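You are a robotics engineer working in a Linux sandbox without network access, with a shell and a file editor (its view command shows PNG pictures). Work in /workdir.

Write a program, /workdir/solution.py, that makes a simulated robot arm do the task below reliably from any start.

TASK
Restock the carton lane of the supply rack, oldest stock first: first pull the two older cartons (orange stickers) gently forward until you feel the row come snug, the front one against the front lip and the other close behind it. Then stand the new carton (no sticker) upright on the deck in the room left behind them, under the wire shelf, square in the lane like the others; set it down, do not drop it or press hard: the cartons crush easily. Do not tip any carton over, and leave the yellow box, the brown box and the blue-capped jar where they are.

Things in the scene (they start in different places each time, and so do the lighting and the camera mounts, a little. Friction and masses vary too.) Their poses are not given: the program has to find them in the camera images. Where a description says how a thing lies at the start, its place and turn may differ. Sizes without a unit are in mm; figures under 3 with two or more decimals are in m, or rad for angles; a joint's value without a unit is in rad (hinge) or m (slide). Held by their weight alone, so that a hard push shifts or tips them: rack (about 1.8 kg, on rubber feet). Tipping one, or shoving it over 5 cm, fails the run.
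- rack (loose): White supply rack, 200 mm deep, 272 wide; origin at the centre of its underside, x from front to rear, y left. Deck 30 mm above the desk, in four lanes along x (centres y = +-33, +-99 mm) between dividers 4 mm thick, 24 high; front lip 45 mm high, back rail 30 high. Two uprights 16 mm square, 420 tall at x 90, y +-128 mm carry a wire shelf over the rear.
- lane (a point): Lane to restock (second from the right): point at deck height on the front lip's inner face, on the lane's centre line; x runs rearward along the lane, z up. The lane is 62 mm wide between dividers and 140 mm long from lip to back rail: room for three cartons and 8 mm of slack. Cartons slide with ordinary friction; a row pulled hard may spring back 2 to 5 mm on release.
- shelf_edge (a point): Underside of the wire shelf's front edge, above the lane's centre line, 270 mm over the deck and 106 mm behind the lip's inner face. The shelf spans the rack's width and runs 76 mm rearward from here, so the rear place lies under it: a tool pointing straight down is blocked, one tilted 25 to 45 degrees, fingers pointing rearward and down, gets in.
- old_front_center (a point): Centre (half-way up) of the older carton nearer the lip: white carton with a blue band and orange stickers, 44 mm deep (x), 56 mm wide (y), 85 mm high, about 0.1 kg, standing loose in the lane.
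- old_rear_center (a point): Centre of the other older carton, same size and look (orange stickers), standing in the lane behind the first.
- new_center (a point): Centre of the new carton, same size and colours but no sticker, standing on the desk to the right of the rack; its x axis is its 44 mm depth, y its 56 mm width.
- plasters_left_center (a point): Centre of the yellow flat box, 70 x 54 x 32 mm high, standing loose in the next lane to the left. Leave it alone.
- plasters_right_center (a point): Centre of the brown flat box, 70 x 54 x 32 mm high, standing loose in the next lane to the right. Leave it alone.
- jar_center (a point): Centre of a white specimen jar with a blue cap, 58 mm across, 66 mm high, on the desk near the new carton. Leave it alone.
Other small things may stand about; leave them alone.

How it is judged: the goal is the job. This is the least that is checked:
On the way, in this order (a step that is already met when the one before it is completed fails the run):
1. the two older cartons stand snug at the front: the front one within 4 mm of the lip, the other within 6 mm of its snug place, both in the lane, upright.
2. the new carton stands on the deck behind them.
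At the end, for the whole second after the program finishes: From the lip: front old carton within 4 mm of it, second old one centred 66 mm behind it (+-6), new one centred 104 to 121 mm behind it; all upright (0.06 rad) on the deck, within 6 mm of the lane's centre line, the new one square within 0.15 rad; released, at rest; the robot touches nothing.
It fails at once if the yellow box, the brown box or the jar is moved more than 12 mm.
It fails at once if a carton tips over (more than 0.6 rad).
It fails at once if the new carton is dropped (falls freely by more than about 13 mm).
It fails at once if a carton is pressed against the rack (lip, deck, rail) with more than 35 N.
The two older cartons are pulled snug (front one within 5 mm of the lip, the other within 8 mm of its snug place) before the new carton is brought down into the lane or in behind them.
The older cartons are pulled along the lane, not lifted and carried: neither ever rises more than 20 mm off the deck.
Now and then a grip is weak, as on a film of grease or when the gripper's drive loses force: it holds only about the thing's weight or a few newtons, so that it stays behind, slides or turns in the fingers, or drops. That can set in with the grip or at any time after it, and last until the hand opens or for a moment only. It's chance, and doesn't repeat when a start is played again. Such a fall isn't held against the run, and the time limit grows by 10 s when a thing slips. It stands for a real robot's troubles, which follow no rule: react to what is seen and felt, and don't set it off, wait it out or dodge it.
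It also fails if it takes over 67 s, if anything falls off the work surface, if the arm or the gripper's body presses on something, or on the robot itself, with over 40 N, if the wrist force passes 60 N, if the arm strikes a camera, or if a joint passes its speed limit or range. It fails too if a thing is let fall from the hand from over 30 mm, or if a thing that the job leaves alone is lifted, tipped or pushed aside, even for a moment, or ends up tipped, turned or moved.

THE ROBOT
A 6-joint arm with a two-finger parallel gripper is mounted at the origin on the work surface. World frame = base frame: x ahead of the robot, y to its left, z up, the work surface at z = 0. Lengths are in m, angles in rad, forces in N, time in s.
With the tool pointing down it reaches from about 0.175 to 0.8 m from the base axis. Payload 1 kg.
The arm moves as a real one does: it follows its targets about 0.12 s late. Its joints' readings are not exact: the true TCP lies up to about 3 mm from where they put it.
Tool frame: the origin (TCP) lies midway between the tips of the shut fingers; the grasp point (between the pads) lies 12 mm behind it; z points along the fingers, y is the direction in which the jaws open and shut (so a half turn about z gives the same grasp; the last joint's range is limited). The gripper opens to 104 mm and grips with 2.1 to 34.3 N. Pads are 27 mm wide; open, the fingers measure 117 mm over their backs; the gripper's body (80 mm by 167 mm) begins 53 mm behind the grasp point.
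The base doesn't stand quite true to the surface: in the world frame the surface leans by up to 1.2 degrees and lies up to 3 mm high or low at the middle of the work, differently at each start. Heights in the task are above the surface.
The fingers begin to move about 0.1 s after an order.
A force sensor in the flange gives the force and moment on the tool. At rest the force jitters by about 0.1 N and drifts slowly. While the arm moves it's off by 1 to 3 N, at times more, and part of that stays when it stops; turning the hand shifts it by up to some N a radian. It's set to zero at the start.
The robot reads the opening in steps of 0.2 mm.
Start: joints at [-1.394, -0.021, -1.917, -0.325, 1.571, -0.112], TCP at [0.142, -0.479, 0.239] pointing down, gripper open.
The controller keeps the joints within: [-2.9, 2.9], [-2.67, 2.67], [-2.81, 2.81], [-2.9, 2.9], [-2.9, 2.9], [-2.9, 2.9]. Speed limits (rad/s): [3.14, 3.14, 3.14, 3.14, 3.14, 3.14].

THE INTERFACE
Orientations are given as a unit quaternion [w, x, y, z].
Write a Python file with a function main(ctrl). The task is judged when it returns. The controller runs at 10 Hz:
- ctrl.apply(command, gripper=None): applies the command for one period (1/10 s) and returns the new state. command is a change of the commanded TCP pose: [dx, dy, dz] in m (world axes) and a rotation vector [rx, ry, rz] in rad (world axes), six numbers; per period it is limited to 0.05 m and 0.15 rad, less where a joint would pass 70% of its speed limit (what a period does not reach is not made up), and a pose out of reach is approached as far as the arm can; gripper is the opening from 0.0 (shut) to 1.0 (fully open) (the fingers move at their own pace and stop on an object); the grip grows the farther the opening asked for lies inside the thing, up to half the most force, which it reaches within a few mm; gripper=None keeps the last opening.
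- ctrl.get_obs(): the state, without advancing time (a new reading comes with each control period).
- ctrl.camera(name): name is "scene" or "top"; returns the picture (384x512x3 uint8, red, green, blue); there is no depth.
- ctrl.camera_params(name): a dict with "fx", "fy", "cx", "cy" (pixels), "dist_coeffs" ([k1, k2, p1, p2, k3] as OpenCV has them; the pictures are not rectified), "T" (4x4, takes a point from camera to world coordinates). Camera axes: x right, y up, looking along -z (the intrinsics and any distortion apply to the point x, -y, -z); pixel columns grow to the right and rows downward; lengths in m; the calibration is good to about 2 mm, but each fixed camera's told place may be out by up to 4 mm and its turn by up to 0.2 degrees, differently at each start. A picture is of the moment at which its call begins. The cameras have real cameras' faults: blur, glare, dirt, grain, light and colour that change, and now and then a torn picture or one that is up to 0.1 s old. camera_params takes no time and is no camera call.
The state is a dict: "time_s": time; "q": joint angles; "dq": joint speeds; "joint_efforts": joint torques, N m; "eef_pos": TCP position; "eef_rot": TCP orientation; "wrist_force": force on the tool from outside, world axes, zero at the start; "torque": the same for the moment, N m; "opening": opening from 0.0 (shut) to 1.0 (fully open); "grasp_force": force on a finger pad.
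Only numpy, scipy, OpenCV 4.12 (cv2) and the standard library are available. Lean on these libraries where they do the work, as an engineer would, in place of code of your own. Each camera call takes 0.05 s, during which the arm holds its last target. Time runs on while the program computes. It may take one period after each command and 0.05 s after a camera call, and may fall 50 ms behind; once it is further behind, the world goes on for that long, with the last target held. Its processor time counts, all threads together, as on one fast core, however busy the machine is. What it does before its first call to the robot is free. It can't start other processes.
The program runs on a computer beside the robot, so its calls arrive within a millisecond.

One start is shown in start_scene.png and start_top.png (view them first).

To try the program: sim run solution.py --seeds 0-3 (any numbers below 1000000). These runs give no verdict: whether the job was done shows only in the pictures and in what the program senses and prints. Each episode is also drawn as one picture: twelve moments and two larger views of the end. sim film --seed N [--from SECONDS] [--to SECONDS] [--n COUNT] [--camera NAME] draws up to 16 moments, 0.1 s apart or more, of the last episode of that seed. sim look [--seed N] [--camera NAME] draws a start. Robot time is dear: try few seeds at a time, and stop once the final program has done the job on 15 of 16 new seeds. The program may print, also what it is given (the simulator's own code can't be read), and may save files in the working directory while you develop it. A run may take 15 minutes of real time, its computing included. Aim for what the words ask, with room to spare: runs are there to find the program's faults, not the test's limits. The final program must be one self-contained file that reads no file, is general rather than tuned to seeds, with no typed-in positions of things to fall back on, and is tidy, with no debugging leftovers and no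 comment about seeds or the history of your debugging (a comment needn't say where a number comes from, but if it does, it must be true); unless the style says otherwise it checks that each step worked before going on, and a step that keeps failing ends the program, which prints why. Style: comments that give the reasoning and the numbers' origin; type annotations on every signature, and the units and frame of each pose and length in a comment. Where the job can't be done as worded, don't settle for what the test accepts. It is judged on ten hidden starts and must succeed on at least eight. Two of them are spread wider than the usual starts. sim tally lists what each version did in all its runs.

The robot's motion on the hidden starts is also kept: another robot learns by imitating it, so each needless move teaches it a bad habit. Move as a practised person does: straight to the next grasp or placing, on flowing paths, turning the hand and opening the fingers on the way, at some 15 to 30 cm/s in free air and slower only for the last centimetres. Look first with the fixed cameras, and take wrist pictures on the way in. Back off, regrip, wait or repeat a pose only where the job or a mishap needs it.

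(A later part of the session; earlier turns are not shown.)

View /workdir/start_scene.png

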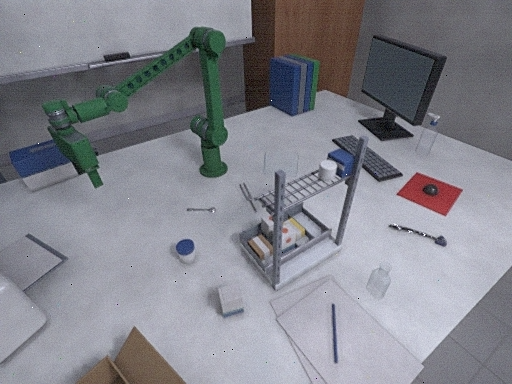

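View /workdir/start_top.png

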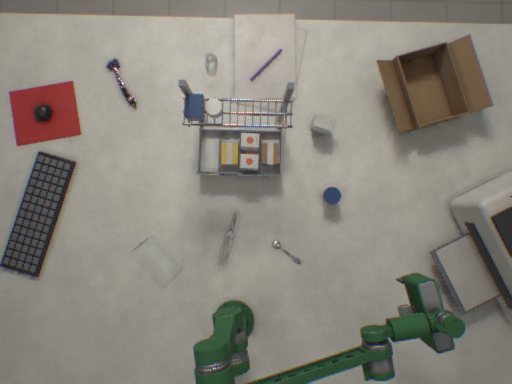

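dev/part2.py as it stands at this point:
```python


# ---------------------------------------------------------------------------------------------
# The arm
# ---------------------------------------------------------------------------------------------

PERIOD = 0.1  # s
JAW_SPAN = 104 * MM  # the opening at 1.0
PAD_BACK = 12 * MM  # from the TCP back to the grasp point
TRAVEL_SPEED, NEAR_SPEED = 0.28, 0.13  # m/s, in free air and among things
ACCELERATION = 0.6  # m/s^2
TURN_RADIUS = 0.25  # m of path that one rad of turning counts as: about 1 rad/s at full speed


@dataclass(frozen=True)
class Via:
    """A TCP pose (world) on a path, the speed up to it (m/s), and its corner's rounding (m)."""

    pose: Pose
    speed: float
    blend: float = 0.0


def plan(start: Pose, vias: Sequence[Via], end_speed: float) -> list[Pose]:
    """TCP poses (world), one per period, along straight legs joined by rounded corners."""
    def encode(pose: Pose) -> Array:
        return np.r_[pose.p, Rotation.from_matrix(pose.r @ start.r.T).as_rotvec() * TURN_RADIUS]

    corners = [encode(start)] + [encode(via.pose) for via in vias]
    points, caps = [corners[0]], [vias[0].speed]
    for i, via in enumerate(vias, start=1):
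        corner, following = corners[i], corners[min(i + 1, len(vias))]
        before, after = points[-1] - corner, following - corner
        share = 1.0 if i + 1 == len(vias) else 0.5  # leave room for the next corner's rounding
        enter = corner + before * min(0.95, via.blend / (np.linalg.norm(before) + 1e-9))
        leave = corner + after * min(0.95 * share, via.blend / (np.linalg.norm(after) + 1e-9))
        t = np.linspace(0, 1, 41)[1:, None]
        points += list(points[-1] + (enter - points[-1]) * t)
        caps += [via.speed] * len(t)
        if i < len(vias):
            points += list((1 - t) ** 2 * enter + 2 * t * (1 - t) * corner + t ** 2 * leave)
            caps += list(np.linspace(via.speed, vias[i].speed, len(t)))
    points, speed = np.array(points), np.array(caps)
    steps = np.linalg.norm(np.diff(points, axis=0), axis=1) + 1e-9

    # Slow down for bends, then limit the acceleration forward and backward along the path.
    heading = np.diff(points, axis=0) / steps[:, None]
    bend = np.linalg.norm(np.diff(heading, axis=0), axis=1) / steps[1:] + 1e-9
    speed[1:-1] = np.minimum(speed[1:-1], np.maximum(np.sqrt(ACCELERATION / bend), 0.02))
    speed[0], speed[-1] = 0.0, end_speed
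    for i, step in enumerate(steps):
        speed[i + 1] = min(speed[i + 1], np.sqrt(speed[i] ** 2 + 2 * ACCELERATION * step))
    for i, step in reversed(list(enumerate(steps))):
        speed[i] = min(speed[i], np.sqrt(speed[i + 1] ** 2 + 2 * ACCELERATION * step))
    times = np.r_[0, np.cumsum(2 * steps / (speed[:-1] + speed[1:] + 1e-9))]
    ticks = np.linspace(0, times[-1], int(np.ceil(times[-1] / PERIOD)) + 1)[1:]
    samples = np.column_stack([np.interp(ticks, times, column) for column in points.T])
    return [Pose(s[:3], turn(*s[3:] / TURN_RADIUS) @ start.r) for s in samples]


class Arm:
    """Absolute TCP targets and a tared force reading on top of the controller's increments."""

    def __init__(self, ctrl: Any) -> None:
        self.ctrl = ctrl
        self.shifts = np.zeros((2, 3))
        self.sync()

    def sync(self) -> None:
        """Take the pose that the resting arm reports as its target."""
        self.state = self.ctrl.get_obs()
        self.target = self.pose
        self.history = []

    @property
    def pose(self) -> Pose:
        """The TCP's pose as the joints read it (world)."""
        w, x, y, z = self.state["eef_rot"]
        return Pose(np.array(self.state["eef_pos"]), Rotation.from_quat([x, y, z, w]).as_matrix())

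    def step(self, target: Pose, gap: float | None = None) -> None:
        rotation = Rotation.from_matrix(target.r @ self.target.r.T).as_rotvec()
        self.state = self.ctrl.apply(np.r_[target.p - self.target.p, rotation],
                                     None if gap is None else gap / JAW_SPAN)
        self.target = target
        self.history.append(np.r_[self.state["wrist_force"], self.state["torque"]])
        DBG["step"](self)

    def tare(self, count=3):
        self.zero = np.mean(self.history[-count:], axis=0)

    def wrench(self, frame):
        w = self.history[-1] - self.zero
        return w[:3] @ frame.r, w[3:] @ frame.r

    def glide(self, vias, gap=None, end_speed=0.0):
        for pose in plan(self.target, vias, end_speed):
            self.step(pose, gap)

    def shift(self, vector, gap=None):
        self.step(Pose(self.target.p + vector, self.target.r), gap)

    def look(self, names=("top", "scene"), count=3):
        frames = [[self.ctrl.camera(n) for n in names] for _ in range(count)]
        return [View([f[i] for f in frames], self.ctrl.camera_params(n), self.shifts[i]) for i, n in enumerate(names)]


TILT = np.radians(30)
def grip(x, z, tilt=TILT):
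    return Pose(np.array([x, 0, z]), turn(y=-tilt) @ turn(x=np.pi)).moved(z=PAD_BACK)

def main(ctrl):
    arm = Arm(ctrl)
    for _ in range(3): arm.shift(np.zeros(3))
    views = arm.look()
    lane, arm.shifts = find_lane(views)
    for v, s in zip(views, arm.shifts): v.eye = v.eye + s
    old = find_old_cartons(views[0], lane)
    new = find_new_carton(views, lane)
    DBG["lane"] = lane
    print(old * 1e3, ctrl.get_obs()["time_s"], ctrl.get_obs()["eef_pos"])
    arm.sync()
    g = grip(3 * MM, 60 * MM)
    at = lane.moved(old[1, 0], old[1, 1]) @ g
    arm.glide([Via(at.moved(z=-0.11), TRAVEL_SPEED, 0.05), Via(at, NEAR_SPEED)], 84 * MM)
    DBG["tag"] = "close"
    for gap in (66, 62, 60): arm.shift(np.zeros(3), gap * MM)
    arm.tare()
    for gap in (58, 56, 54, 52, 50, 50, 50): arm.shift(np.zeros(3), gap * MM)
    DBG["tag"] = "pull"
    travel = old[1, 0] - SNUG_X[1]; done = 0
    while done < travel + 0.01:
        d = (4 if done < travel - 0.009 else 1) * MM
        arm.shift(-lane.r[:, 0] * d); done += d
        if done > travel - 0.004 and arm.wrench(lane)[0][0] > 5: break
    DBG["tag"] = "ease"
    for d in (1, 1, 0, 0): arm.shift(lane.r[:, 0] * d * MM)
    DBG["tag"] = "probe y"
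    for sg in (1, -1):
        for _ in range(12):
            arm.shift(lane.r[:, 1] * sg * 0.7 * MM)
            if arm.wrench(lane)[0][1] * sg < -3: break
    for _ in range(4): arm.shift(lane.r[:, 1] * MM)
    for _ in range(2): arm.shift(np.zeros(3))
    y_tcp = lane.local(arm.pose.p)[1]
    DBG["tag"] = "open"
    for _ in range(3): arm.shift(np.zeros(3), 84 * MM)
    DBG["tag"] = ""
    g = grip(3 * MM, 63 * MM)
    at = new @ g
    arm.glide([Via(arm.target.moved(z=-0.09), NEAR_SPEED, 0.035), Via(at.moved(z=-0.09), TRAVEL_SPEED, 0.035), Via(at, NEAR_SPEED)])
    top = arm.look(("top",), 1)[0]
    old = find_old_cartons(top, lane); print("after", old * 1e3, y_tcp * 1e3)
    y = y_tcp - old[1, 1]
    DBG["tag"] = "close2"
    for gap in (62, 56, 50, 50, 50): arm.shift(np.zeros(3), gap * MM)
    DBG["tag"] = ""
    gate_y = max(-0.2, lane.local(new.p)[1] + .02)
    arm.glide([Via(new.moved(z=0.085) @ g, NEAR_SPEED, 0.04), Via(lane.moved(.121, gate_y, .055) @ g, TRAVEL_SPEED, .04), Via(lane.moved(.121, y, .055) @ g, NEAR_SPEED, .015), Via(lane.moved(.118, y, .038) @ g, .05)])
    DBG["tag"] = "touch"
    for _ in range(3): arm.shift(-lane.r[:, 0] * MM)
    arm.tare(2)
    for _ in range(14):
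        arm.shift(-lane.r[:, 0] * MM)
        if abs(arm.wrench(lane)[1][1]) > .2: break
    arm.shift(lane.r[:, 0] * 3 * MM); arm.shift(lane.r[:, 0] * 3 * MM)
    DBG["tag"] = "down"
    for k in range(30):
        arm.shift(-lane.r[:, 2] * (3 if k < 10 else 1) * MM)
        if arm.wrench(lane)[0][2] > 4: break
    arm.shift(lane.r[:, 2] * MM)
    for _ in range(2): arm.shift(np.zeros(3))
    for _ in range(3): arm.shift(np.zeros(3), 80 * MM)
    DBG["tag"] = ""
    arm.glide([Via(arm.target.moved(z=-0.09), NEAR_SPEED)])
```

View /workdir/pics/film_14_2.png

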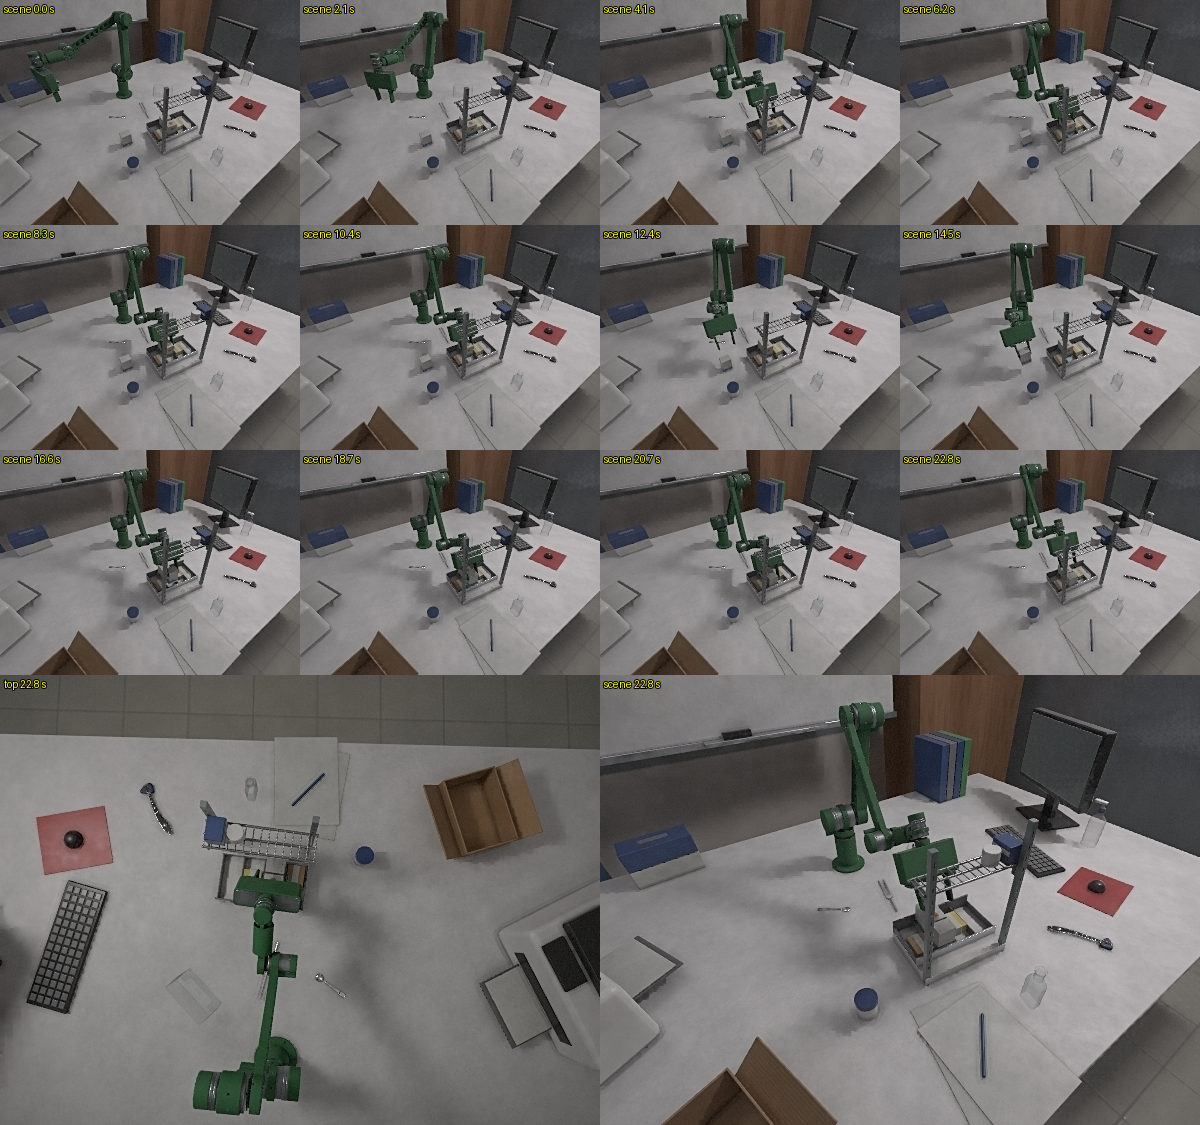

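```bash
cd /workdir; cat > dev/a2.py <<'E'
import pickle,numpy as np
from scipy.spatial.transform import Rotation as Rot
np.set_printoptions(precision=1,suppress=True,linewidth=200)
log=pickle.load(open("dev/probe.pkl","rb"))[0]
for k in list(range(2,28))+list(range(72,116,2)):
    o,p,q=log[k]; R=[Rot.from_quat(log[k-j][2]) for j in range(3)]
    d0=np.r_[p-log[k-1][1],(R[0]*R[1].inv()).as_rotvec()]; d1=np.r_[log[k-1][1]-log[k-2][1],(R[1]*R[2].inv()).as_rotvec()]
    e=np.r_[o["eef_pos"]-p,(Rot.from_quat(np.roll(o["eef_rot"],-1))*R[0].inv()).as_rotvec()]
    print(k,round(np.linalg.norm(d0[:3])*1e3),(e+.88*d0+.25*d1)*1e3)
E
python3 dev/a2.py
```

```text
2 10 [ 0.8 -1.3  2.2 -6.8 -3.3  0.6]
3 13 [ 0.9 -1.5  2.4 -7.3 -4.  -0. ]
4 16 [ 0.9 -1.6  2.5 -7.  -4.3 -0.5]
5 18 [ 0.9 -1.7  2.5 -6.5 -4.5 -1.1]
6 20 [ 0.9 -1.8  2.6 -6.2 -4.8 -0.6]
7 22 [ 0.8 -1.9  2.6 -6.  -4.9  1.5]
8 23 [ 0.8 -2.1  2.6 -5.8 -5.   2.1]
9 24 [ 0.8 -2.2  2.6 -5.3 -5.2  1.7]
10 24 [ 0.7 -2.3  2.6 -4.9 -5.5  1.3]
11 24 [ 0.7 -2.4  2.6 -4.4 -5.6  1. ]
12 24 [ 0.6 -2.5  2.6 -4.  -5.8  0.8]
13 23 [ 0.6 -2.5  2.5 -3.5 -5.9  0.6]
14 22 [ 0.6 -2.5  2.5 -3.  -6.   0.7]
15 20 [ 0.8 -2.3  2.5 -2.5 -6.1  1.6]
16 18 [ 1.3 -1.5  2.7 -2.7 -6.5  4. ]
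17 16 [ 1.3 -1.3  3.2 -3.1 -7.3  4.4]
18 13 [ 1.1 -1.2  3.3 -2.8 -7.5  4.4]
19 10 [ 1.  -1.1  3.3 -2.4 -7.5  4.4]
20 6 [ 0.9 -1.1  3.3 -1.8 -7.8  4. ]
21 2 [ 0.7 -1.5  3.2 -0.7 -7.9  2.3]
22 0 [ 0.7 -1.8  3.  -0.1 -8.1  1.3]
23 0 [ 0.7 -2.   2.9 -0.1 -8.6  1.1]
24 0 [ 0.7 -2.1  2.8  0.  -8.9  0.8]
25 0 [ 0.5 -2.5  2.8  0.2 -8.9 -0.2]
26 0 [ 0.2 -3.1  2.8  0.3 -8.9 -1.8]
27 0 [ 0.1 -3.4  2.7  0.3 -8.9 -2.6]
72 14 [ 0.7 -2.   2.4  1.  -8.1 -2. ]
74 20 [ 0.3 -1.9  2.5  0.4 -7.5 -0.7]
76 23 [-0.  -1.8  2.5 -0.4 -7.1  0.8]
78 22 [-0.2 -1.6  2.4 -0.9 -7.3  1.3]
80 17 [-0.1 -1.4  2.7 -1.3 -9.5 -0.6]
82 9 [ -0.1  -1.2   2.6  -1.9 -10.2  -0.2]
84 0 [ 0.  -1.3  2.6 -3.2 -9.2  0.9]
86 0 [ 0.6 -2.   2.6 -3.8 -8.3 -0.4]
88 0 [ 0.7 -2.1  2.7 -4.  -8.2 -0.5]
90 0 [ 0.8 -2.1  2.7 -4.8 -7.5  1. ]
92 2 [ 1.8 -0.7  2.7 -4.  -7.7  6.4]
94 3 [ 2.4  0.4  2.5 -2.8 -7.2  7.3]
96 3 [ 2.2  0.1  2.3 -1.4 -6.2  5.3]
98 4 [ 0.9 -1.8  2.1 -0.2 -5.   0.8]
100 4 [ 0.9 -2.   2.   0.9 -3.9 -0.4]
102 4 [ 0.8 -2.1  2.   1.5 -3.6 -0.6]
104 3 [ 0.8 -2.3  2.1  1.5 -4.7  1.2]
106 2 [ 0.2 -3.1  2.3  2.9 -5.  -0.7]
108 1 [ 0.3 -2.9  2.5  4.9 -6.  -1.1]
110 0 [ 0.3 -2.6  2.6  6.4 -5.5 -1.3]
112 0 [ 0.5 -2.3  2.6  7.2 -5.   0.9]
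114 0 [ 0.7 -2.2  2.7  7.3 -4.9  1.1]
```

```bash
cd /workdir; python3 - <<'E'
s=open('dev/part2.py').read()
open('dev/part2.py','w').write(s[:s.index("class Arm:")])
E
cat > dev/part3.py <<'E'
class Mishap(Exception):
    """Something went wrong that a fresh look and another try may put right."""


class Arm:
    """Absolute TCP targets and tared force readings on top of the controller's increments."""

    def __init__(self, ctrl: Any) -> None:
        self.ctrl = ctrl
        self.state = ctrl.get_obs()
        self.target = self.pose
        self.increments = [np.zeros(6)]  # as sent: m and rad, world
        self.wrenches = [np.r_[self.state["wrist_force"], self.state["torque"]]]  # N, N m, world
        self.zero = self.wrenches[0]

    @property
    def pose(self) -> Pose:
        """The TCP's pose as the joints read it (world)."""
        w, x, y, z = self.state["eef_rot"]
        return Pose(np.array(self.state["eef_pos"]), Rotation.from_quat([x, y, z, w]).as_matrix())

    @property
    def gap(self) -> float:
        """Distance between the pads, m."""
        return self.state["opening"] * JAW_SPAN

    def step(self, target: Pose, gap: float | None = None) -> None:
        """Spend one period heading for a TCP pose (world) and, if given, a jaw gap (m)."""
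        self.increments.append(difference(target, self.target))
        self.state = self.ctrl.apply(self.increments[-1], None if gap is None else gap / JAW_SPAN)
        self.target = target
        self.wrenches.append(np.r_[self.state["wrist_force"], self.state["torque"]])
        DBG["step"](self)

    def nudge(self, frame: Pose, vector: Any = (0, 0, 0), gap: float | None = None) -> None:
        """Spend one period shifting the target by a vector (m) along the axes of `frame`."""
        self.step(Pose(self.target.p + frame.r @ vector, self.target.r), gap)

    def tare(self) -> None:
        """The sensor wanders by several N as the arm moves, so zero it just before feeling."""
        self.zero = np.mean(self.wrenches[-3:], axis=0)

    def force(self, frame: Pose) -> Array:
        """Force on the tool since the last tare, N, along the axes of `frame`."""
        return (self.wrenches[-1] - self.zero)[:3] @ frame.r

    def moment(self, frame: Pose) -> Array:
        """Moment at the flange since the last tare, N m, along the axes of `frame`."""
        return (self.wrenches[-1] - self.zero)[3:] @ frame.r

    def ahead(self, frame: Pose) -> Array:
        """From the target to where the TCP really is, m, along the axes of `frame`."""
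        return (self.pose.p - self.target.p) @ frame.r

    def glide(self, vias: Sequence[Via], gap: float | None = None, end_speed: float = 0.0,
              watch: Callable[[], None] = lambda: None) -> None:
        """Follow a path through free air, calling watch after each period; a knock stops it."""
        for count, pose in enumerate(plan(self.target, vias, end_speed)):
            self.step(pose, gap)
            # The controller's own target cannot be read, and the resting arm sags a few mm from
            # it. At speed the arm trails it by a fixed lag (weights fitted to a logged move),
            # so whatever else separates the two is an error in our record of the target.
            if count > 2 and np.linalg.norm(self.increments[-1][:3]) > 0.75 * TRAVEL_SPEED * PERIOD:
                error = 0.3 * (difference(self.pose, self.target)
                               + 0.88 * self.increments[-1] + 0.25 * self.increments[-2])
                self.target = Pose(self.target.p + error[:3], turn(*error[3:]) @ self.target.r)
            jump = self.wrenches[-1] - np.mean(self.wrenches[-6:-1], axis=0)
            if np.linalg.norm(jump[:3]) > KNOCK_FORCE:
                self.step(self.pose)
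                raise Mishap("the hand met something on its way")
            watch()


class Cameras:
    """The top and the scene camera, in that order, with their places corrected once known."""

    NAMES = ("top", "scene")

    def __init__(self, ctrl: Any) -> None:
        self.ctrl = ctrl
        self.shifts = np.zeros((2, 3))  # m, world

    def view(self, index: int, frames: int) -> View:
        name = self.NAMES[index]
        return View([self.ctrl.camera(name) for _ in range(frames)],
                    self.ctrl.camera_params(name), self.shifts[index])

    def look(self) -> list[View]:
        return [self.view(index, 3) for index in range(2)]


# ---------------------------------------------------------------------------------------------
# The job
# ---------------------------------------------------------------------------------------------

def grip_pose(x: float, z: float, tilt: float) -> Pose:
    """The TCP in the carton frame: grasp point at x, z (m), fingers tilted (rad) toward +x."""
    return Pose(np.array([x, 0, z]), turn(y=-tilt) @ turn(x=np.pi)).moved(z=PAD_BACK)


# At 30 degrees the wrist clears the shelf. With the grasp point 60 mm up, the fingertips clear
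# the flat boxes and the gripper's body clears the cartons in front. Gripping a little behind
# the centre keeps the slanted fingers off the next carton; less so on the new carton, which
# should hang upright should the grip go slack.
TILT = np.radians(30)
PULL_GRIP = grip_pose(4 * MM, 60 * MM, TILT)
CARRY_GRIP = grip_pose(1.5 * MM, 63 * MM, TILT)
OPEN_GAP, SHUT_GAP = WIDTH + 28 * MM, WIDTH - 6 * MM  # m; 6 mm inside gives the full 17 N
STAND_OFF = 0.09  # m back along the fingers, which puts their tips 35 mm above a carton
CARRY_Z = 55 * MM  # lane frame: the carton's underside, some 20 mm over the jar and flat boxes
SNUG_FORCE = 5.0  # N; sliding both cartons takes about 2
LANDED_FORCE = 3.0  # N; well above the sensor's 1 N of error at a creep
TOUCH_MOMENT = 0.2  # N m, about 1.3 N at the carton; the moment is far quieter than the force
TRIES = 3


def give_way(force: float) -> float:
    """Shift (m) for one period that relieves a sideways force (N) beyond the sensor's noise."""
    return float(np.sign(force) * np.clip((abs(force) - 1.2) * 0.4, 0, 1)) * MM


class Job:
    """The steps of the restocking, and what is known of the scene."""

    def __init__(self, ctrl: Any) -> None:
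        self.arm, self.cameras = Arm(ctrl), Cameras(ctrl)
        views = self.cameras.look()
        self.lane, self.cameras.shifts = find_lane(views)  # world
        for view, shift in zip(views, self.cameras.shifts):
            view.eye = view.eye + shift
        self.old = find_old_cartons(views[0], self.lane)  # m, lane frame
        if self.old is None:
            raise Failure("the two older cartons are not to be seen in the lane")
        self.new = find_new_carton(views, self.lane)  # world
        self.centre_y = 0.0  # m, lane frame: the lane's centre line by the arm's own readings
        DBG["lane"] = self.lane
        print("old", self.old[:, :2].ravel() * 1e3, "new", self.lane.local(self.new.p) * 1e3, np.degrees(difference(self.new, self.lane)[5]).round(), DBG["rack"][1].round(2), DBG["new"][0])

    def reach(self, grasp: Pose, leave: Sequence[Via]) -> None:
        """Go by way of `leave` to a TCP pose (world), coming in along the open fingers."""
        self.arm.glide([*leave, Via(grasp.moved(z=-STAND_OFF), TRAVEL_SPEED, 0.04),
                        Via(grasp, NEAR_SPEED)], OPEN_GAP)

    def back_out(self) -> list[Via]:
        """The way out from a released carton, back along the fingers."""
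        return [Via(self.arm.target.moved(z=-STAND_OFF), NEAR_SPEED, 0.04)]

    def release(self, ease: Any = (0, 0, 0)) -> None:
        """Take the load off by the shift `ease` (m, lane frame), then open the fingers."""
        self.arm.nudge(self.lane, ease)
        for _ in range(2):
            self.arm.nudge(self.lane, gap=OPEN_GAP)

    def holding(self) -> bool:
        return abs(self.arm.gap - WIDTH) < 3 * MM

    def drag_forward(self) -> bool:
        """Grip the rear carton and slide it, and the one before it, until the row feels snug."""
        arm, lane = self.arm, self.lane
        DBG["tag"] = "close"
        # The dividers keep the carton from centring itself, so the hand gives way instead.
        for _ in range(2):
            arm.nudge(lane, gap=WIDTH + 10 * MM)
        arm.tare()
        for gap in (WIDTH + 3 * MM, WIDTH - 2 * MM, SHUT_GAP, SHUT_GAP):
            arm.nudge(lane, (0, give_way(arm.force(lane)[1]), 0), gap)
        if not self.holding():
            return False
        DBG["tag"] = "pull"
        left = self.old[1, 0] - SNUG_X[1]  # m still to go, by the picture
        while left > -10 * MM:
            stride = np.clip(0.4 * (left - 2 * MM), 1.2 * MM, 5 * MM)
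            force = arm.force(lane)
            arm.nudge(lane, (-stride, give_way(force[1]), max(0.0, give_way(force[2] - 1))))
            left -= stride
            # Early resistance is friction unless it is much stronger.
            if arm.force(lane)[0] > (SNUG_FORCE if left < 6 * MM else 2.5 * SNUG_FORCE):
                print("snug at", round(left * 1e3, 1))
                return left < 6 * MM
        return False

    def pull_row(self) -> None:
        """Pull the older cartons snug; end with the open fingers round the new carton."""
        arm, lane = self.arm, self.lane
        leave: list[Via] = []
        for _ in range(TRIES):
            self.reach(lane.moved(*self.old[1, :2]) @ PULL_GRIP, leave)
            felt = self.drag_forward()
            held_y = lane.local(arm.pose.p)[1]
            DBG["tag"] = "rel"
            self.release((arm.ahead(lane)[0] + MM, 0, 0))
            DBG["tag"] = ""

            # The top camera sees the lane again once the hand is at the new carton.
            self.reach(self.new @ CARRY_GRIP, self.back_out())
            old = find_old_cartons(self.cameras.view(0, 1), lane)
            print("felt", felt, "after", old[:, :2].ravel() * 1e3, "held", round(held_y * 1e3, 1))
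            self.old = old
            if np.all(old[:, 0] - SNUG_X[:2] < [5 * MM, 6 * MM]):
                # The rear carton stands where the fingers held it, so its offset from the
                # centre line in the picture tells where that line is for the arm.
                self.centre_y = held_y - old[1, 1]
                return
            leave = self.back_out()
        raise Failure("the older cartons would not come snug")

    def check_grip(self) -> None:
        if not self.holding():
            raise Mishap("the new carton is not in the fingers")

    def carry(self) -> None:
        """Grip the new carton and bring it in from the right, to hang behind the row."""
        arm, lane = self.arm, self.lane
        DBG["tag"] = "close2"
        for gap in (WIDTH + 4 * MM, WIDTH - 2 * MM, SHUT_GAP, SHUT_GAP):
            arm.nudge(lane, gap=gap)
        self.check_grip()
        DBG["tag"] = "carry"
        # Over the old cartons the hand would meet the shelf, so the carton comes in sideways,
        # already square, 10 mm behind its place; the hand then passes before the upright.
        x, y = SNUG_X[2] + 10 * MM, self.centre_y
        start = lane.local(self.new.p)
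        vias = [Via(self.new.moved(z=CARRY_Z - start[2]), NEAR_SPEED, 0.04),
                Via(lane.moved(x, max(start[1] + 0.02, -0.2), CARRY_Z), TRAVEL_SPEED, 0.04),
                Via(lane.moved(x, y, CARRY_Z), NEAR_SPEED, 0.012),
                Via(lane.moved(x - 2 * MM, y, RAIL_HEIGHT + 8 * MM), NEAR_SPEED / 2)]
        arm.glide([Via(v.pose @ CARRY_GRIP, v.speed, v.blend) for v in vias], watch=self.check_grip)

    def held(self) -> Array:
        """Where the new carton's underside is if it has not slipped, m, lane frame."""
        return self.lane.local((self.arm.pose @ CARRY_GRIP.inverse()).p)

    def set_down(self) -> None:
        arm, lane = self.arm, self.lane
        DBG["tag"] = "touch"
        DBG["pic"]()
        for _ in range(2):
            arm.nudge(lane, (-1.2 * MM, 0, 0))
        arm.tare()
        while arm.moment(lane)[1] > -TOUCH_MOMENT and self.held()[0] > SNUG_X[2] - 6 * MM:
            arm.nudge(lane, (-1.2 * MM, 0, 0))
            self.check_grip()
        print("touch", self.held() * 1e3)
        arm.nudge(lane, (arm.ahead(lane)[0] + 4 * MM, 0, 0))
        DBG["tag"] = "down"
        while arm.force(lane)[2] < LANDED_FORCE and self.held()[2] > -5 * MM:
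            stride = np.clip(0.35 * (self.held()[2] - 6 * MM), 1.2 * MM, 3 * MM)
            arm.nudge(lane, (0, give_way(arm.force(lane)[1]), -stride))
            self.check_grip()
        print("landed", self.held() * 1e3, arm.force(lane), arm.moment(lane) * 10)
        DBG["tag"] = "rel"
        self.release((0, 0, arm.ahead(lane)[2]))
        DBG["tag"] = ""
        arm.glide(self.back_out())


def main(ctrl: Any) -> None:
    try:
        job = Job(ctrl)
        job.pull_row()
        job.carry()
        job.set_down()
    except (Failure, Mishap) as failure:
        print(f"Stopped: {failure}.")
E
python3 - <<'E'
s=open('/workdir/dev/part2.py').read()
s=s.replace('''of turning counts as: about 1 rad/s at full speed
''','''of turning counts as: about 1 rad/s at full speed
KNOCK_FORCE = 9.0  # N of sudden change; in free motion the reading jumps by up to 4


def difference(pose: Pose, start: Pose) -> Array:
    """The shift (m) and the rotation vector (rad) from start to pose, along the world's axes."""
    return np.r_[pose.p - start.p, Rotation.from_matrix(pose.r @ start.r.T).as_rotvec()]
''')
open('/workdir/dev/part2.py','w').write(s)
E
cat > dev/wrap.py <<'E'

import pickle as _pk
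_main=main
class _Proxy:
    def __init__(s,c): s.c=c; s.pics=[]; s.obs=[]
    def get_obs(s): return s.c.get_obs()
    def apply(s,a,g=None):
        g=DBG["hook"](s,g)
        o=s.c.apply(a,g); s.obs.append((o,DBG.get("tag"))); return o
    def camera_params(s,n): return s.c.camera_params(n)
    def camera(s,n):
        o=s.c.get_obs(); im=s.c.camera(n); s.pics.append((n,o,im)); return im
def _step(arm):
    if DBG.get("tag"):
        l=DBG["lane"]; DBG["txt"].append((arm.state["time_s"],DBG["tag"],l.local(arm.target.p)*1e3,l.local(arm.pose.p)*1e3,arm.force(l),arm.moment(l)*10,arm.state["opening"]*104,arm.state["grasp_force"]))
def main(ctrl):
    np.set_printoptions(precision=1,suppress=True,linewidth=220,floatmode="fixed")
    p=_Proxy(ctrl); DBG["step"]=_step; DBG["txt"]=[]; DBG["pic"]=lambda:p.camera("scene"); DBG.setdefault("hook",lambda s,g:g)
    k=int(abs(ctrl.camera_params("top")["T"][0][3]*1e7)); print("id",k)
    try: _main(p)
    finally:
        p.camera("top"); p.camera("scene")
        g=[(round(o["time_s"],1),t,round(o["grasp_force"],1)) for o,t in p.obs if t in("pull","carry","touch","down") and o["grasp_force"]<14]
        if g: print("WEAK",g[:4],len(g))
        open(f"/workdir/logs/{k}.txt","w").write("\n".join("%5.1f %-6s cmd%s eef%s F%s M%s gap%.1f g%.1f"%r for r in DBG["txt"]))
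        _pk.dump((p.pics,p.obs,{n:ctrl.camera_params(n) for n in("top","scene")}),open(f"/workdir/logs/{k}.pkl","wb"))
E
mkdir -p logs; cat dev/part1.py dev/part2.py dev/part3.py dev/wrap.py > dev/try.py; sim run dev/try.py --seeds 3-9
```

```text
seed 3: ran (8.34 s, 0.44 s of it while the program computed)
  peaks (forces smoothed over 0.04 s; joint_speed as a share of its limit): {'wrist_N': 15.6, 'joint_speed': 0.2}
  printed:
    id 3850626
    old [ 32.9  -0.5 111.7  -1.4] new [ 145.5 -279.4  -28.6] -18.0 0.79 [np.float64(0.89), np.float64(0.9), np.float64(0.89), np.float64(0.89), np.float64(0.89)]
    snug at 3.9
    Stopped: the hand met something on its way.
seed 4: ran (19.49 s, 0.39 s of it while the program computed)
  peaks (forces smoothed over 0.04 s; joint_speed as a share of its limit): {'wrist_N': 7.95, 'joint_speed': 0.2}
  printed:
    id 4054233
    old [ 39.1  -0.1 111.8  -0.1] new [ 134.0 -389.6  -31.7] -52.0 0.8 [np.float64(0.87), np.float64(0.87), np.float64(0.75), np.float64(0.87), np.float64(0.89)]
    snug at -5.7
    felt True after [25.4 -1.4 69.7 -2.1] held 0.1
    touch [112.4   1.5  37.8]
    landed [118.6   2.7  -0.4] [-2.3  0.4  5.1] [-0.1  2.0 -0.1]
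seed 5: ran (7.53 s, 0.43 s of it while the program computed)
  peaks (forces smoothed over 0.04 s; joint_speed as a share of its limit): {'wrist_N': 12.57, 'joint_speed': 0.24}
  printed:
    id 3982951
    old [32.1  0.0 95.3  1.2] new [ 181.1 -423.4  -30.0] -41.0 0.9 [np.float64(0.86), np.float64(0.86), np.float64(0.86), np.float64(0.86), np.float64(0.86)]
    snug at 4.7
    Stopped: the hand met something on its way.
seed 6: ran (18.15 s, 0.35 s of it while the program computed)
  peaks (forces smoothed over 0.04 s; joint_speed as a share of its limit): {'wrist_N': 9.26, 'joint_speed': 0.22}
  printed:
    id 4449449
    old [ 43.8   0.9 107.1  -1.1] new [ -44.5 -305.3  -31.9] -24.0 0.77 [np.float64(0.89), np.float64(0.87), np.float64(0.85), np.float64(0.71), np.float64(0.66)]
    snug at 2.8
    felt True after [25.1 -0.5 71.1 -2.4] held -0.8
    touch [109.2   1.9  38.2]
    landed [114.6   1.7   0.5] [-1.2 -0.3  3.5] [ 0.4 -1.1 -0.2]
seed 7: ran (15.36 s, 0.41 s of it while the program computed)
  peaks (forces smoothed over 0.04 s; joint_speed as a share of its limit): {'wrist_N': 13.13, 'joint_speed': 0.23}
  printed:
    id 3737307
    old [ 36.8   0.5 113.5   0.1] new [-111.2 -310.5  -29.0] -31.0 0.88 [np.float64(0.84), np.float64(0.84), np.float64(0.84), np.float64(0.84), np.float64(0.79)]
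    snug at 5.8
    felt True after [37.6 -0.2 83.2 -2.3] held -0.5
    snug at 5.7
    Stopped: the hand met something on its way.
seed 8: ran (30.39 s, 0.44 s of it while the program computed)
  peaks (forces smoothed over 0.04 s; joint_speed as a share of its limit): {'wrist_N': 11.16, 'joint_speed': 0.23}
  printed:
    id 4291702
    old [42.7 -0.4 94.4 -0.8] new [-199.3 -557.4  -30.3] -48.0 0.79 [np.float64(0.8), np.float64(0.8), np.float64(0.8), np.float64(0.69), np.float64(0.8)]
    snug at 4.5
    felt True after [38.0 -2.0 83.8 -2.9] held -1.3
    snug at -1.7
    felt True after [24.4 -3.1 69.4 -2.8] held -0.9
    touch [106.7   1.9  38.3]
    landed [112.9   2.3   1.7] [-1.9 -0.3  3.5] [-0.1  0.9 -0.2]
seed 9: ran (21.38 s, 0.33 s of it while the program computed)
  peaks (forces smoothed over 0.04 s; joint_speed as a share of its limit): {'wrist_N': 12.82, 'joint_speed': 0.21}
  printed:
    id 4150936
    old [43.0  0.6 94.8  0.0] new [ 148.8 -185.0  -30.2] 1.0 0.84 [np.float64(0.89), np.float64(0.88), np.float64(0.89), np.float64(0.88), np.float64(0.83)]
    snug at 4.6
    felt True after [29.6  0.7 77.5  1.4] held 1.6
    snug at 4.0
    felt True after [29.4  2.2 76.3  2.4] held 1.1
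    snug at 5.0
    felt True after [29.0  1.2 75.0  2.6] held 1.9
    Stopped: the older cartons would not come snug.
seed 3 drawn, picture: /workdir/pics/film_21_3.png
seed 4 drawn, picture: /workdir/pics/film_21_4.png
seed 5 drawn, picture: /workdir/pics/film_21_5.png
seed 6 drawn, picture: /workdir/pics/film_21_6.png
seed 7 drawn, picture: /workdir/pics/film_21_7.png
seed 8 drawn, picture: /workdir/pics/film_21_8.png
seed 9 drawn, picture: /workdir/pics/film_21_9.png
7 run
```

```bash
cd /workdir; for k in 3850626 3737307 4150936; do echo == $k; head -30 logs/$k.txt | awk '/close/&&n>8{exit}{n++;print}'; done; echo; grep -v carry logs/4054233.txt
```

```bash
cd /workdir; sim film --seed 3 --from 6 --to 8.3 --n 12; sim tally
```

```text
== 3850626
  4.7 close  cmd[121.7  -1.4  49.6] eef[125.1  -0.6  57.8] F[-2.3  0.3  9.5] M[ 0.3  0.7 -0.0] gap83.9 g0.0
  4.8 close  cmd[121.7  -1.4  49.6] eef[126.4  -0.6  58.1] F[-2.6  0.7 10.0] M[ 0.3  0.6 -0.1] gap70.3 g0.0
  4.9 close  cmd[121.7  -1.4  49.6] eef[126.7  -0.6  58.1] F[ 0.1 -0.3  1.2] M[ 0.0 -0.4  0.1] gap66.4 g0.0
  5.0 close  cmd[121.7  -1.4  49.6] eef[126.7  -0.6  58.2] F[ 0.1 -0.3  1.3] M[ 0.0 -0.1  0.1] gap60.0 g0.0
  5.1 close  cmd[121.7  -1.4  49.6] eef[126.8  -0.5  58.2] F[ 0.5 -0.6  1.3] M[-0.1 -0.6  0.1] gap55.9 g17.1
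  5.2 close  cmd[121.7  -1.4  49.6] eef[126.8  -0.5  58.2] F[ 0.5 -0.4  1.1] M[ 0.0 -0.3  0.2] gap55.9 g17.1
  5.3 pull   cmd[116.7  -1.4  49.6] eef[126.4  -0.6  58.2] F[ 0.7 -0.5  1.8] M[ 0.0 -0.6  0.0] gap55.9 g17.1
  5.4 pull   cmd[111.7  -1.4  49.6] eef[123.1  -0.5  58.2] F[ 2.0 -0.7  2.1] M[-0.1 -2.5  0.2] gap55.9 g17.1
  5.5 pull   cmd[106.7  -1.4  49.6] eef[118.6  -0.3  58.2] F[ 4.4 -0.6 -1.2] M[-0.0 -7.4  0.0] gap55.9 g17.1
  5.6 pull   cmd[101.7  -1.4  49.6] eef[115.4  -0.6  59.2] F[ 6.3 -0.5 -0.2] M[ 0.9 -5.6  0.6] gap55.9 g17.1
  5.7 pull   cmd[96.7 -1.4 49.6] eef[111.5  -0.4  60.8] F[6.4 0.1 2.9] M[ 0.3 -6.6  0.0] gap55.9 g17.1
  5.8 pull   cmd[91.7 -1.4 49.9] eef[107.3  -0.4  62.2] F[ 5.6 -0.8  4.1] M[ 0.8 -7.0  0.0] gap55.9 g17.1
  5.9 pull   cmd[86.7 -1.4 50.7] eef[102.8  -0.3  63.4] F[5.8 0.3 5.2] M[ 0.7 -6.9  0.0] gap55.9 g17.1
  6.0 pull   cmd[83.2 -1.4 51.7] eef[97.1 -0.3 62.4] F[ 3.6 -0.7  3.7] M[ 0.3 -4.1  0.1] gap55.9 g17.1
  6.1 pull   cmd[81.1 -1.4 52.3] eef[92.2 -0.4 61.5] F[ 4.0 -0.9  1.7] M[ 0.5 -4.0  0.0] gap55.9 g17.1
  6.2 pull   cmd[79.9 -1.4 52.3] eef[89.2  0.1 60.6] F[ 6.7 -0.2 -2.1] M[  1.0 -10.1   0.3] gap55.9 g17.1
  6.3 rel    cmd[90.2 -1.4 52.3] eef[88.9  0.1 60.2] F[ 6.0 -0.5 -1.2] M[ 0.9 -7.1  0.2] gap55.9 g17.1
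  6.4 rel    cmd[90.2 -1.4 52.3] eef[92.7 -0.2 59.4] F[ 3.3 -0.8 -0.5] M[-0.0 -2.6 -0.2] gap55.9 g17.1
  6.5 rel    cmd[90.2 -1.4 52.3] eef[94.4 -0.3 59.2] F[ 2.5 -0.3 -0.5] M[ 0.3 -2.9 -0.1] gap73.7 g0.0
== 3737307
  4.6 close  cmd[123.5   0.1  49.6] eef[126.2   2.0  57.2] F[-4.7  1.5  9.5] M[0.3 1.7 0.7] gap83.9 g0.0
  4.7 close  cmd[123.5   0.1  49.6] eef[127.5   2.0  57.4] F[-3.9  1.3 10.4] M[0.4 1.5 0.8] gap70.3 g0.0
  4.8 close  cmd[123.5   0.1  49.6] eef[127.8   2.0  57.5] F[0.2 0.3 1.7] M[ 0.1 -0.6 -0.0] gap66.4 g0.0
  4.9 close  cmd[123.5   0.1  49.6] eef[127.8   2.0  57.5] F[ 0.2 -0.0  1.7] M[ 0.1 -0.5  0.0] gap60.0 g0.0
  5.0 close  cmd[123.5   0.1  49.6] eef[127.8   1.8  57.5] F[0.2 0.0 1.8] M[-0.3 -0.3 -0.1] gap55.9 g17.1
  5.1 close  cmd[123.5   0.1  49.6] eef[127.8   1.8  57.5] F[0.4 0.1 1.6] M[-0.2 -0.5 -0.1] gap55.9 g17.1
  5.2 pull   cmd[118.5   0.1  49.6] eef[127.5   2.0  57.5] F[1.2 0.1 1.9] M[ 0.2 -1.1  0.2] gap55.9 g17.1
  5.3 pull   cmd[113.5   0.1  49.6] eef[124.2   1.8  57.6] F[ 1.5 -0.6  0.1] M[ 0.1 -3.3  0.1] gap55.9 g17.1
  5.4 pull   cmd[108.5   0.1  49.6] eef[119.8   1.6  57.6] F[ 4.3 -0.0 -1.3] M[ 0.4 -7.7  0.2] gap55.9 g17.1
  5.5 pull   cmd[103.5   0.1  49.6] eef[115.1   0.9  57.6] F[ 4.1  0.4 -0.6] M[ 0.1 -7.9  0.1] gap55.9 g17.1
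  5.6 pull   cmd[98.5  0.1 49.6] eef[110.3   0.5  57.7] F[ 4.8 -0.3 -0.9] M[-0.3 -5.5 -0.2] gap55.9 g17.1
  5.7 pull   cmd[93.5  0.1 49.6] eef[105.9   0.3  58.6] F[ 5.2 -0.3  2.0] M[ 0.3 -4.9 -0.1] gap55.9 g17.1
  5.8 pull   cmd[88.5  0.1 49.6] eef[101.4   0.2  59.6] F[ 4.1 -0.5  3.4] M[ 0.2 -4.6 -0.1] gap55.9 g17.1
  5.9 pull   cmd[84.3  0.1 50.1] eef[97.0 -0.1 60.3] F[ 3.6 -0.3  4.0] M[ 0.2 -4.2 -0.2] gap55.9 g17.1
  6.0 pull   cmd[81.8  0.1 50.8] eef[93.2 -0.5 60.7] F[ 5.5 -0.1  1.9] M[-0.1 -7.5  0.2] gap55.9 g17.1
  6.1 rel    cmd[94.2  0.1 50.8] eef[91.9 -0.7 60.4] F[ 2.5 -0.7  2.7] M[-0.1 -2.6 -0.1] gap55.9 g17.1
  6.2 rel    cmd[94.2  0.1 50.8] eef[96.7 -0.3 59.6] F[3.1 0.1 1.2] M[-0.4 -3.5 -0.2] gap55.9 g17.1
  6.3 rel    cmd[94.2  0.1 50.8] eef[98.9 -0.5 59.3] F[ 2.7 -0.3  1.2] M[-0.1 -3.8 -0.1] gap73.7 g0.0
== 4150936
  4.1 close  cmd[104.8   0.0  49.6] eef[106.2   0.6  55.0] F[-5.5  4.0 11.5] M[1.8 4.4 0.2] gap83.9 g0.0
  4.2 close  cmd[104.8   0.0  49.6] eef[108.0   0.6  55.8] F[-5.9  4.2 12.0] M[2.0 4.5 0.1] gap70.3 g0.0
  4.3 close  cmd[104.8   0.0  49.6] eef[108.3   0.6  56.0] F[-1.8  0.3  4.1] M[0.3 0.6 0.1] gap66.4 g0.0
  4.4 close  cmd[104.8   0.0  49.6] eef[108.3   0.5  56.0] F[-1.6  0.7  4.0] M[ 0.4  0.6 -0.0] gap60.0 g0.1
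  4.5 close  cmd[104.8   0.0  49.6] eef[108.4   0.5  56.0] F[-2.0  0.4  4.1] M[0.6 1.0 0.2] gap56.2 g17.1
  4.6 close  cmd[104.8   0.0  49.6] eef[108.4   0.5  56.0] F[-1.9  0.1  4.0] M[ 0.5  1.1 -0.1] gap56.2 g17.1
  4.7 pull   cmd[99.8  0.0 50.3] eef[108.1   0.7  56.0] F[ 1.0 -1.2  2.0] M[-1.1 -3.6 -0.5] gap56.2 g17.1
  4.8 pull   cmd[94.8  0.0 50.3] eef[105.4   1.3  56.0] F[ 5.6 -1.5 -1.4] M[ -2.7 -11.0  -0.7] gap56.2 g17.1
  4.9 pull   cmd[89.8 -0.1 50.3] eef[101.0   1.7  56.0] F[ 5.9 -1.4 -1.2] M[ -2.8 -11.6  -0.6] gap56.2 g17.1
  5.0 pull   cmd[85.1 -0.2 50.3] eef[96.2  1.7 56.0] F[ 6.7 -2.5 -1.9] M[ -2.9 -11.9  -0.8] gap56.2 g17.1
  5.1 pull   cmd[82.3 -0.7 50.3] eef[91.8  1.6 56.1] F[ 5.9 -1.7 -1.3] M[ -2.7 -11.8  -0.7] gap56.2 g17.1
  5.2 pull   cmd[80.6 -0.9 50.3] eef[88.7  1.6 56.1] F[ 6.6 -1.7 -1.6] M[ -2.6 -11.7  -0.8] gap56.2 g17.1
  5.3 rel    cmd[89.7 -0.9 50.3] eef[88.0  1.6 56.0] F[-0.0 -0.8  1.2] M[-0.3 -4.5  0.5] gap56.2 g17.1
  5.4 rel    cmd[89.7 -0.9 50.3] eef[91.2  0.8 56.0] F[-0.1 -0.2  1.2] M[ 0.1 -3.8  0.6] gap56.2 g17.1
  5.5 rel    cmd[89.7 -0.9 50.3] eef[91.5 -0.0 54.0] F[-0.1 -0.7 -0.2] M[ 0.1  0.1 -0.1] gap73.7 g0.0

  4.4 close  cmd[121.8  -0.1  49.6] eef[122.0   0.6  52.2] F[ 1.6 -0.8  3.1] M[-0.1  1.7 -0.3] gap83.9 g0.0
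  4.5 close  cmd[121.8  -0.1  49.6] eef[123.8   0.8  52.6] F[ 1.4 -0.2  4.7] M[-0.0  1.5  0.1] gap70.3 g0.0
  4.6 close  cmd[121.8  -0.1  49.6] eef[124.3   0.8  52.7] F[-0.5  0.5  3.8] M[0.2 0.0 0.2] gap66.4 g0.0
  4.7 close  cmd[121.8  -0.1  49.6] eef[124.4   0.8  52.7] F[-0.4  0.4  3.9] M[ 0.1 -0.1 -0.1] gap60.0 g0.0
  4.8 close  cmd[121.8  -0.1  49.6] eef[124.4   1.0  52.7] F[-0.4 -0.3  4.4] M[-0.2 -0.1  0.3] gap55.9 g17.1
  4.9 close  cmd[121.8  -0.1  49.6] eef[124.4   1.0  52.7] F[-0.6 -0.0  4.2] M[-0.2 -0.2  0.3] gap55.9 g17.1
  5.0 pull   cmd[116.8  -0.1  50.4] eef[124.1   0.8  52.7] F[0.8 0.1 3.4] M[-0.2 -2.1  0.2] gap55.9 g16.6
  5.1 pull   cmd[111.8  -0.1  50.9] eef[120.4   0.8  52.4] F[2.9 1.4 2.9] M[ 0.0 -3.8  0.2] gap55.9 g16.6
  5.2 pull   cmd[106.8  -0.1  51.1] eef[116.2   0.6  53.6] F[3.4 0.2 4.5] M[ 0.1 -4.0  0.1] gap55.9 g16.6
  5.3 pull   cmd[101.8  -0.1  52.1] eef[111.7   0.8  54.8] F[3.5 0.4 6.4] M[ 0.3 -4.1  0.0] gap55.9 g16.6
  5.4 pull   cmd[96.8 -0.1 53.1] eef[106.7   1.0  55.8] F[2.1 0.4 6.0] M[ 0.6 -3.5  0.2] gap55.9 g16.6
  5.5 pull   cmd[91.8 -0.1 54.1] eef[101.5   1.2  56.5] F[2.9 0.3 5.2] M[ 0.4 -2.9  0.0] gap55.9 g16.6
  5.6 pull   cmd[86.8 -0.1 55.1] eef[96.1  1.4 56.8] F[2.3 1.0 4.8] M[ 0.4 -1.8  0.0] gap55.9 g16.6
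  5.7 pull   cmd[83.3 -0.1 56.1] eef[90.7  1.7 56.9] F[ 1.7 -0.1  4.0] M[ 0.1 -0.8  0.3] gap55.9 g16.6
  5.8 pull   cmd[81.2 -0.1 56.8] eef[86.1  1.8 55.9] F[1.5 0.4 0.5] M[ 0.4 -2.1  0.3] gap55.9 g16.6
  5.9 pull   cmd[79.9 -0.1 56.8] eef[83.1  2.0 55.8] F[ 2.4  0.0 -1.3] M[-0.2 -3.8  0.4] gap55.9 g17.1
  6.0 pull   cmd[78.7 -0.1 56.8] eef[81.2  1.6 55.8] F[ 2.3 -0.0 -1.3] M[ 0.0 -2.7  0.2] gap55.9 g17.1
  6.1 pull   cmd[77.5 -0.1 56.8] eef[79.8  1.4 55.8] F[ 2.4  0.5 -2.1] M[ 0.1 -2.1  0.2] gap55.9 g17.1
  6.2 pull   cmd[76.3 -0.1 56.8] eef[78.5  1.1 55.8] F[ 1.6  0.2 -2.3] M[-0.0 -1.4  0.4] gap55.9 g17.1
  6.3 pull   cmd[75.1 -0.1 56.8] eef[77.3  0.8 55.9] F[ 1.7  0.0 -2.3] M[ 0.2 -0.8  0.2] gap55.9 g17.1
  6.4 pull   cmd[73.9 -0.1 56.8] eef[76.1  0.6 55.9] F[ 1.8 -0.5 -2.5] M[-0.1 -0.2  0.1] gap55.9 g17.1
  6.5 pull   cmd[72.7 -0.1 56.8] eef[74.9  0.3 56.0] F[ 1.7  0.1 -3.1] M[0.1 0.3 0.2] gap55.9 g17.1
  6.6 pull   cmd[71.5 -0.1 56.8] eef[73.9  0.1 56.2] F[ 2.8  0.5 -4.0] M[ 0.8 -2.4  0.5] gap55.9 g17.1
  6.7 pull   cmd[70.3 -0.1 56.8] eef[73.6  0.1 57.1] F[ 8.0  0.5 -6.3] M[ 1.5 -9.5  1.1] gap55.9 g17.1
  6.8 rel    cmd[74.6 -0.1 56.8] eef[73.6 -0.1 57.6] F[ 6.9  0.5 -5.8] M[ 1.5 -8.4  1.3] gap55.9 g17.1
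  6.9 rel    cmd[74.6 -0.1 56.8] eef[74.2 -0.5 57.3] F[ 1.6  0.1 -3.0] M[-0.3  0.5  0.2] gap55.9 g17.1
  7.0 rel    cmd[74.6 -0.1 56.8] eef[75.5 -0.9 58.1] F[ 1.6 -0.1 -1.8] M[-0.0 -0.3  0.0] gap73.7 g0.0
 10.3 close2 cmd[ 138.7 -395.5   20.9] eef[ 138.6 -395.4   21.3] F[-1.9  0.9 -1.7] M[ 2.0 -0.2  0.0] gap83.9 g0.0
 10.4 close2 cmd[ 138.7 -395.5   20.9] eef[ 139.3 -395.4   21.1] F[-1.0  2.2 -1.3] M[ 3.1 -1.5  0.9] gap67.3 g0.2
 10.5 close2 cmd[ 138.7 -395.5   20.9] eef[ 139.9 -394.6   21.1] F[-1.9  1.0 -1.3] M[ 2.0 -0.6 -0.0] gap55.9 g17.2
 10.6 close2 cmd[ 138.7 -395.5   20.9] eef[ 139.9 -394.6   21.1] F[-1.8  1.5 -1.1] M[ 2.5 -0.5  0.2] gap55.9 g17.1
 14.5 touch  cmd[124.3   2.2  90.6] eef[126.8   3.2  91.2] F[ 0.6  0.0 -2.6] M[0.2 1.1 0.1] gap55.9 g17.1
 14.6 touch  cmd[123.1   2.2  90.6] eef[125.9   2.3  90.4] F[ 0.7 -0.1 -2.4] M[0.1 0.9 0.2] gap55.9 g17.1
 14.7 touch  cmd[121.9   2.2  90.6] eef[124.7   1.3  89.3] F[ 1.1  0.9 -0.3] M[ 0.8 -1.6 -0.3] gap55.9 g17.1
 14.8 touch  cmd[120.7   2.2  90.6] eef[123.5   1.3  89.4] F[ 1.5  0.0 -0.6] M[-0.3 -1.4 -0.1] gap55.9 g17.1
 14.9 touch  cmd[119.5   2.2  90.6] eef[122.0   1.6  89.5] F[ 1.7  0.2 -1.6] M[-0.2 -1.2  0.0] gap55.9 g17.1
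 15.0 touch  cmd[118.3   2.2  90.6] eef[120.8   2.1  89.8] F[ 1.3  0.0 -0.9] M[-0.1 -1.2 -0.2] gap55.9 g17.1
 15.1 touch  cmd[117.1   2.2  90.6] eef[119.9   1.9  90.4] F[ 3.7 -1.5 -2.1] M[-1.2 -5.5 -0.5] gap55.9 g17.1
 15.2 touch  cmd[123.9   2.2  90.6] eef[119.9   2.1  90.9] F[ 2.8 -0.9 -2.0] M[-1.4 -3.7 -0.4] gap55.9 g17.1
 15.3 down   cmd[123.9   2.2  87.6] eef[122.5   3.8  90.5] F[ 0.4  0.5 -0.1] M[ 0.4 -0.2  0.4] gap55.9 g17.1
 15.4 down   cmd[123.9   2.2  84.6] eef[123.8   4.1  87.9] F[0.7 0.1 0.4] M[0.3 0.1 0.1] gap55.9 g17.1
 15.5 down   cmd[123.9   2.2  81.6] eef[124.3   3.7  84.8] F[0.2 0.6 0.0] M[-0.1  0.0 -0.2] gap55.9 g17.1
 15.6 down   cmd[123.9   2.2  78.6] eef[124.6   3.3  81.8] F[0.3 0.3 0.1] M[-0.2  0.0 -0.0] gap55.9 g17.1
 15.7 down   cmd[123.9   2.2  75.6] eef[124.7   3.5  78.7] F[-0.5  0.0  0.7] M[-0.2  0.3 -0.1] gap55.9 g17.1
 15.8 down   cmd[123.9   2.2  72.6] eef[124.8   3.4  75.7] F[-0.2  0.1  0.6] M[-0.1 -0.0  0.0] gap55.9 g17.1
 15.9 down   cmd[123.9   2.2  69.6] eef[124.9   3.4  72.7] F[ 0.4 -0.4  0.3] M[-0.2 -0.1 -0.0] gap55.9 g17.1
 16.0 down   cmd[123.9   2.2  66.6] eef[124.9   3.4  69.8] F[-0.1  0.0 -0.5] M[ 0.0  0.2 -0.1] gap55.9 g17.1
 16.1 down   cmd[123.9   2.2  63.6] eef[124.9   3.4  66.8] F[ 0.1 -0.2 -0.6] M[-0.2  0.0  0.1] gap55.9 g17.1
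 16.2 down   cmd[123.9   2.2  60.8] eef[124.9   3.4  63.8] F[-0.8  0.0 -0.3] M[-0.1  0.5 -0.0] gap55.9 g17.1
 16.3 down   cmd[123.9   2.2  58.9] eef[124.9   3.4  61.0] F[-0.7 -0.6 -0.5] M[-0.2  0.3 -0.2] gap55.9 g17.1
 16.4 down   cmd[123.9   2.2  57.7] eef[124.9   3.4  59.1] F[ 0.0 -0.1 -0.0] M[-0.3  0.3 -0.3] gap55.9 g17.1
 16.5 down   cmd[123.9   2.2  56.5] eef[124.9   3.4  57.7] F[ 0.0 -0.3  0.6] M[-0.1  0.2 -0.2] gap55.9 g17.1
 16.6 down   cmd[123.9   2.2  55.3] eef[125.0   3.3  56.5] F[ 0.7 -0.2 -0.2] M[-0.1  0.0  0.0] gap55.9 g17.1
 16.7 down   cmd[123.9   2.2  54.1] eef[125.0   3.2  55.3] F[0.5 0.1 0.4] M[ 0.1  0.0 -0.0] gap55.9 g17.1
 16.8 down   cmd[123.9   2.2  52.9] eef[125.0   3.2  54.1] F[0.1 0.2 0.2] M[-0.3  0.2  0.0] gap55.9 g17.1
 16.9 down   cmd[123.9   2.2  51.7] eef[125.0   3.0  53.0] F[-0.0 -0.1  0.1] M[-0.2  0.1 -0.1] gap55.9 g17.1
 17.0 down   cmd[123.9   2.2  50.5] eef[125.1   2.9  52.0] F[-1.0  0.0  1.8] M[-0.3  1.0 -0.1] gap55.9 g17.1
 17.1 down   cmd[123.9   2.2  49.3] eef[125.8   2.9  52.3] F[-2.3  0.4  5.1] M[-0.1  2.0 -0.1] gap55.9 g17.1
 17.2 rel    cmd[123.9   2.2  52.3] eef[126.1   2.9  52.4] F[-3.1 -0.5  6.6] M[-0.9  2.5 -0.3] gap55.9 g17.1
 17.3 rel    cmd[123.9   2.2  52.3] eef[125.9   2.9  52.2] F[-2.6 -0.2  5.6] M[-0.5  1.9 -0.1] gap55.9 g17.1
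 17.4 rel    cmd[123.9   2.2  52.3] eef[125.8   3.3  52.0] F[1.1 0.4 3.7] M[-0.2 -2.6 -0.1] gap73.7 g0.0
```

```text
picture: /workdir/pics/part_0_3.png
version 1, dev/grab.py: 2 runs, on seeds 0-1; peak wrist force 0 N, highest fall 0 mm, largest shift of a thing to be left alone 0 mm
version 2, dev/grab.py: 10 runs, on seeds 2-11; peak wrist force 0 N, highest fall 0 mm, largest shift of a thing to be left alone 0 mm
version 3, dev/probe.py: 1 runs, on seeds 1; peak wrist force 0 N, highest fall 0 mm, largest shift of a thing to be left alone 0 mm
version 4, dev/try.py: 1 runs, on seeds 2; peak wrist force 6 N, highest fall 0 mm, largest shift of a thing to be left alone 0 mm
version 5, dev/try.py: 7 runs, on seeds 3-9; peak wrist force 16 N, highest fall 0 mm, largest shift of a thing to be left alone 0 mm
The program as it stands hasn't run.
```

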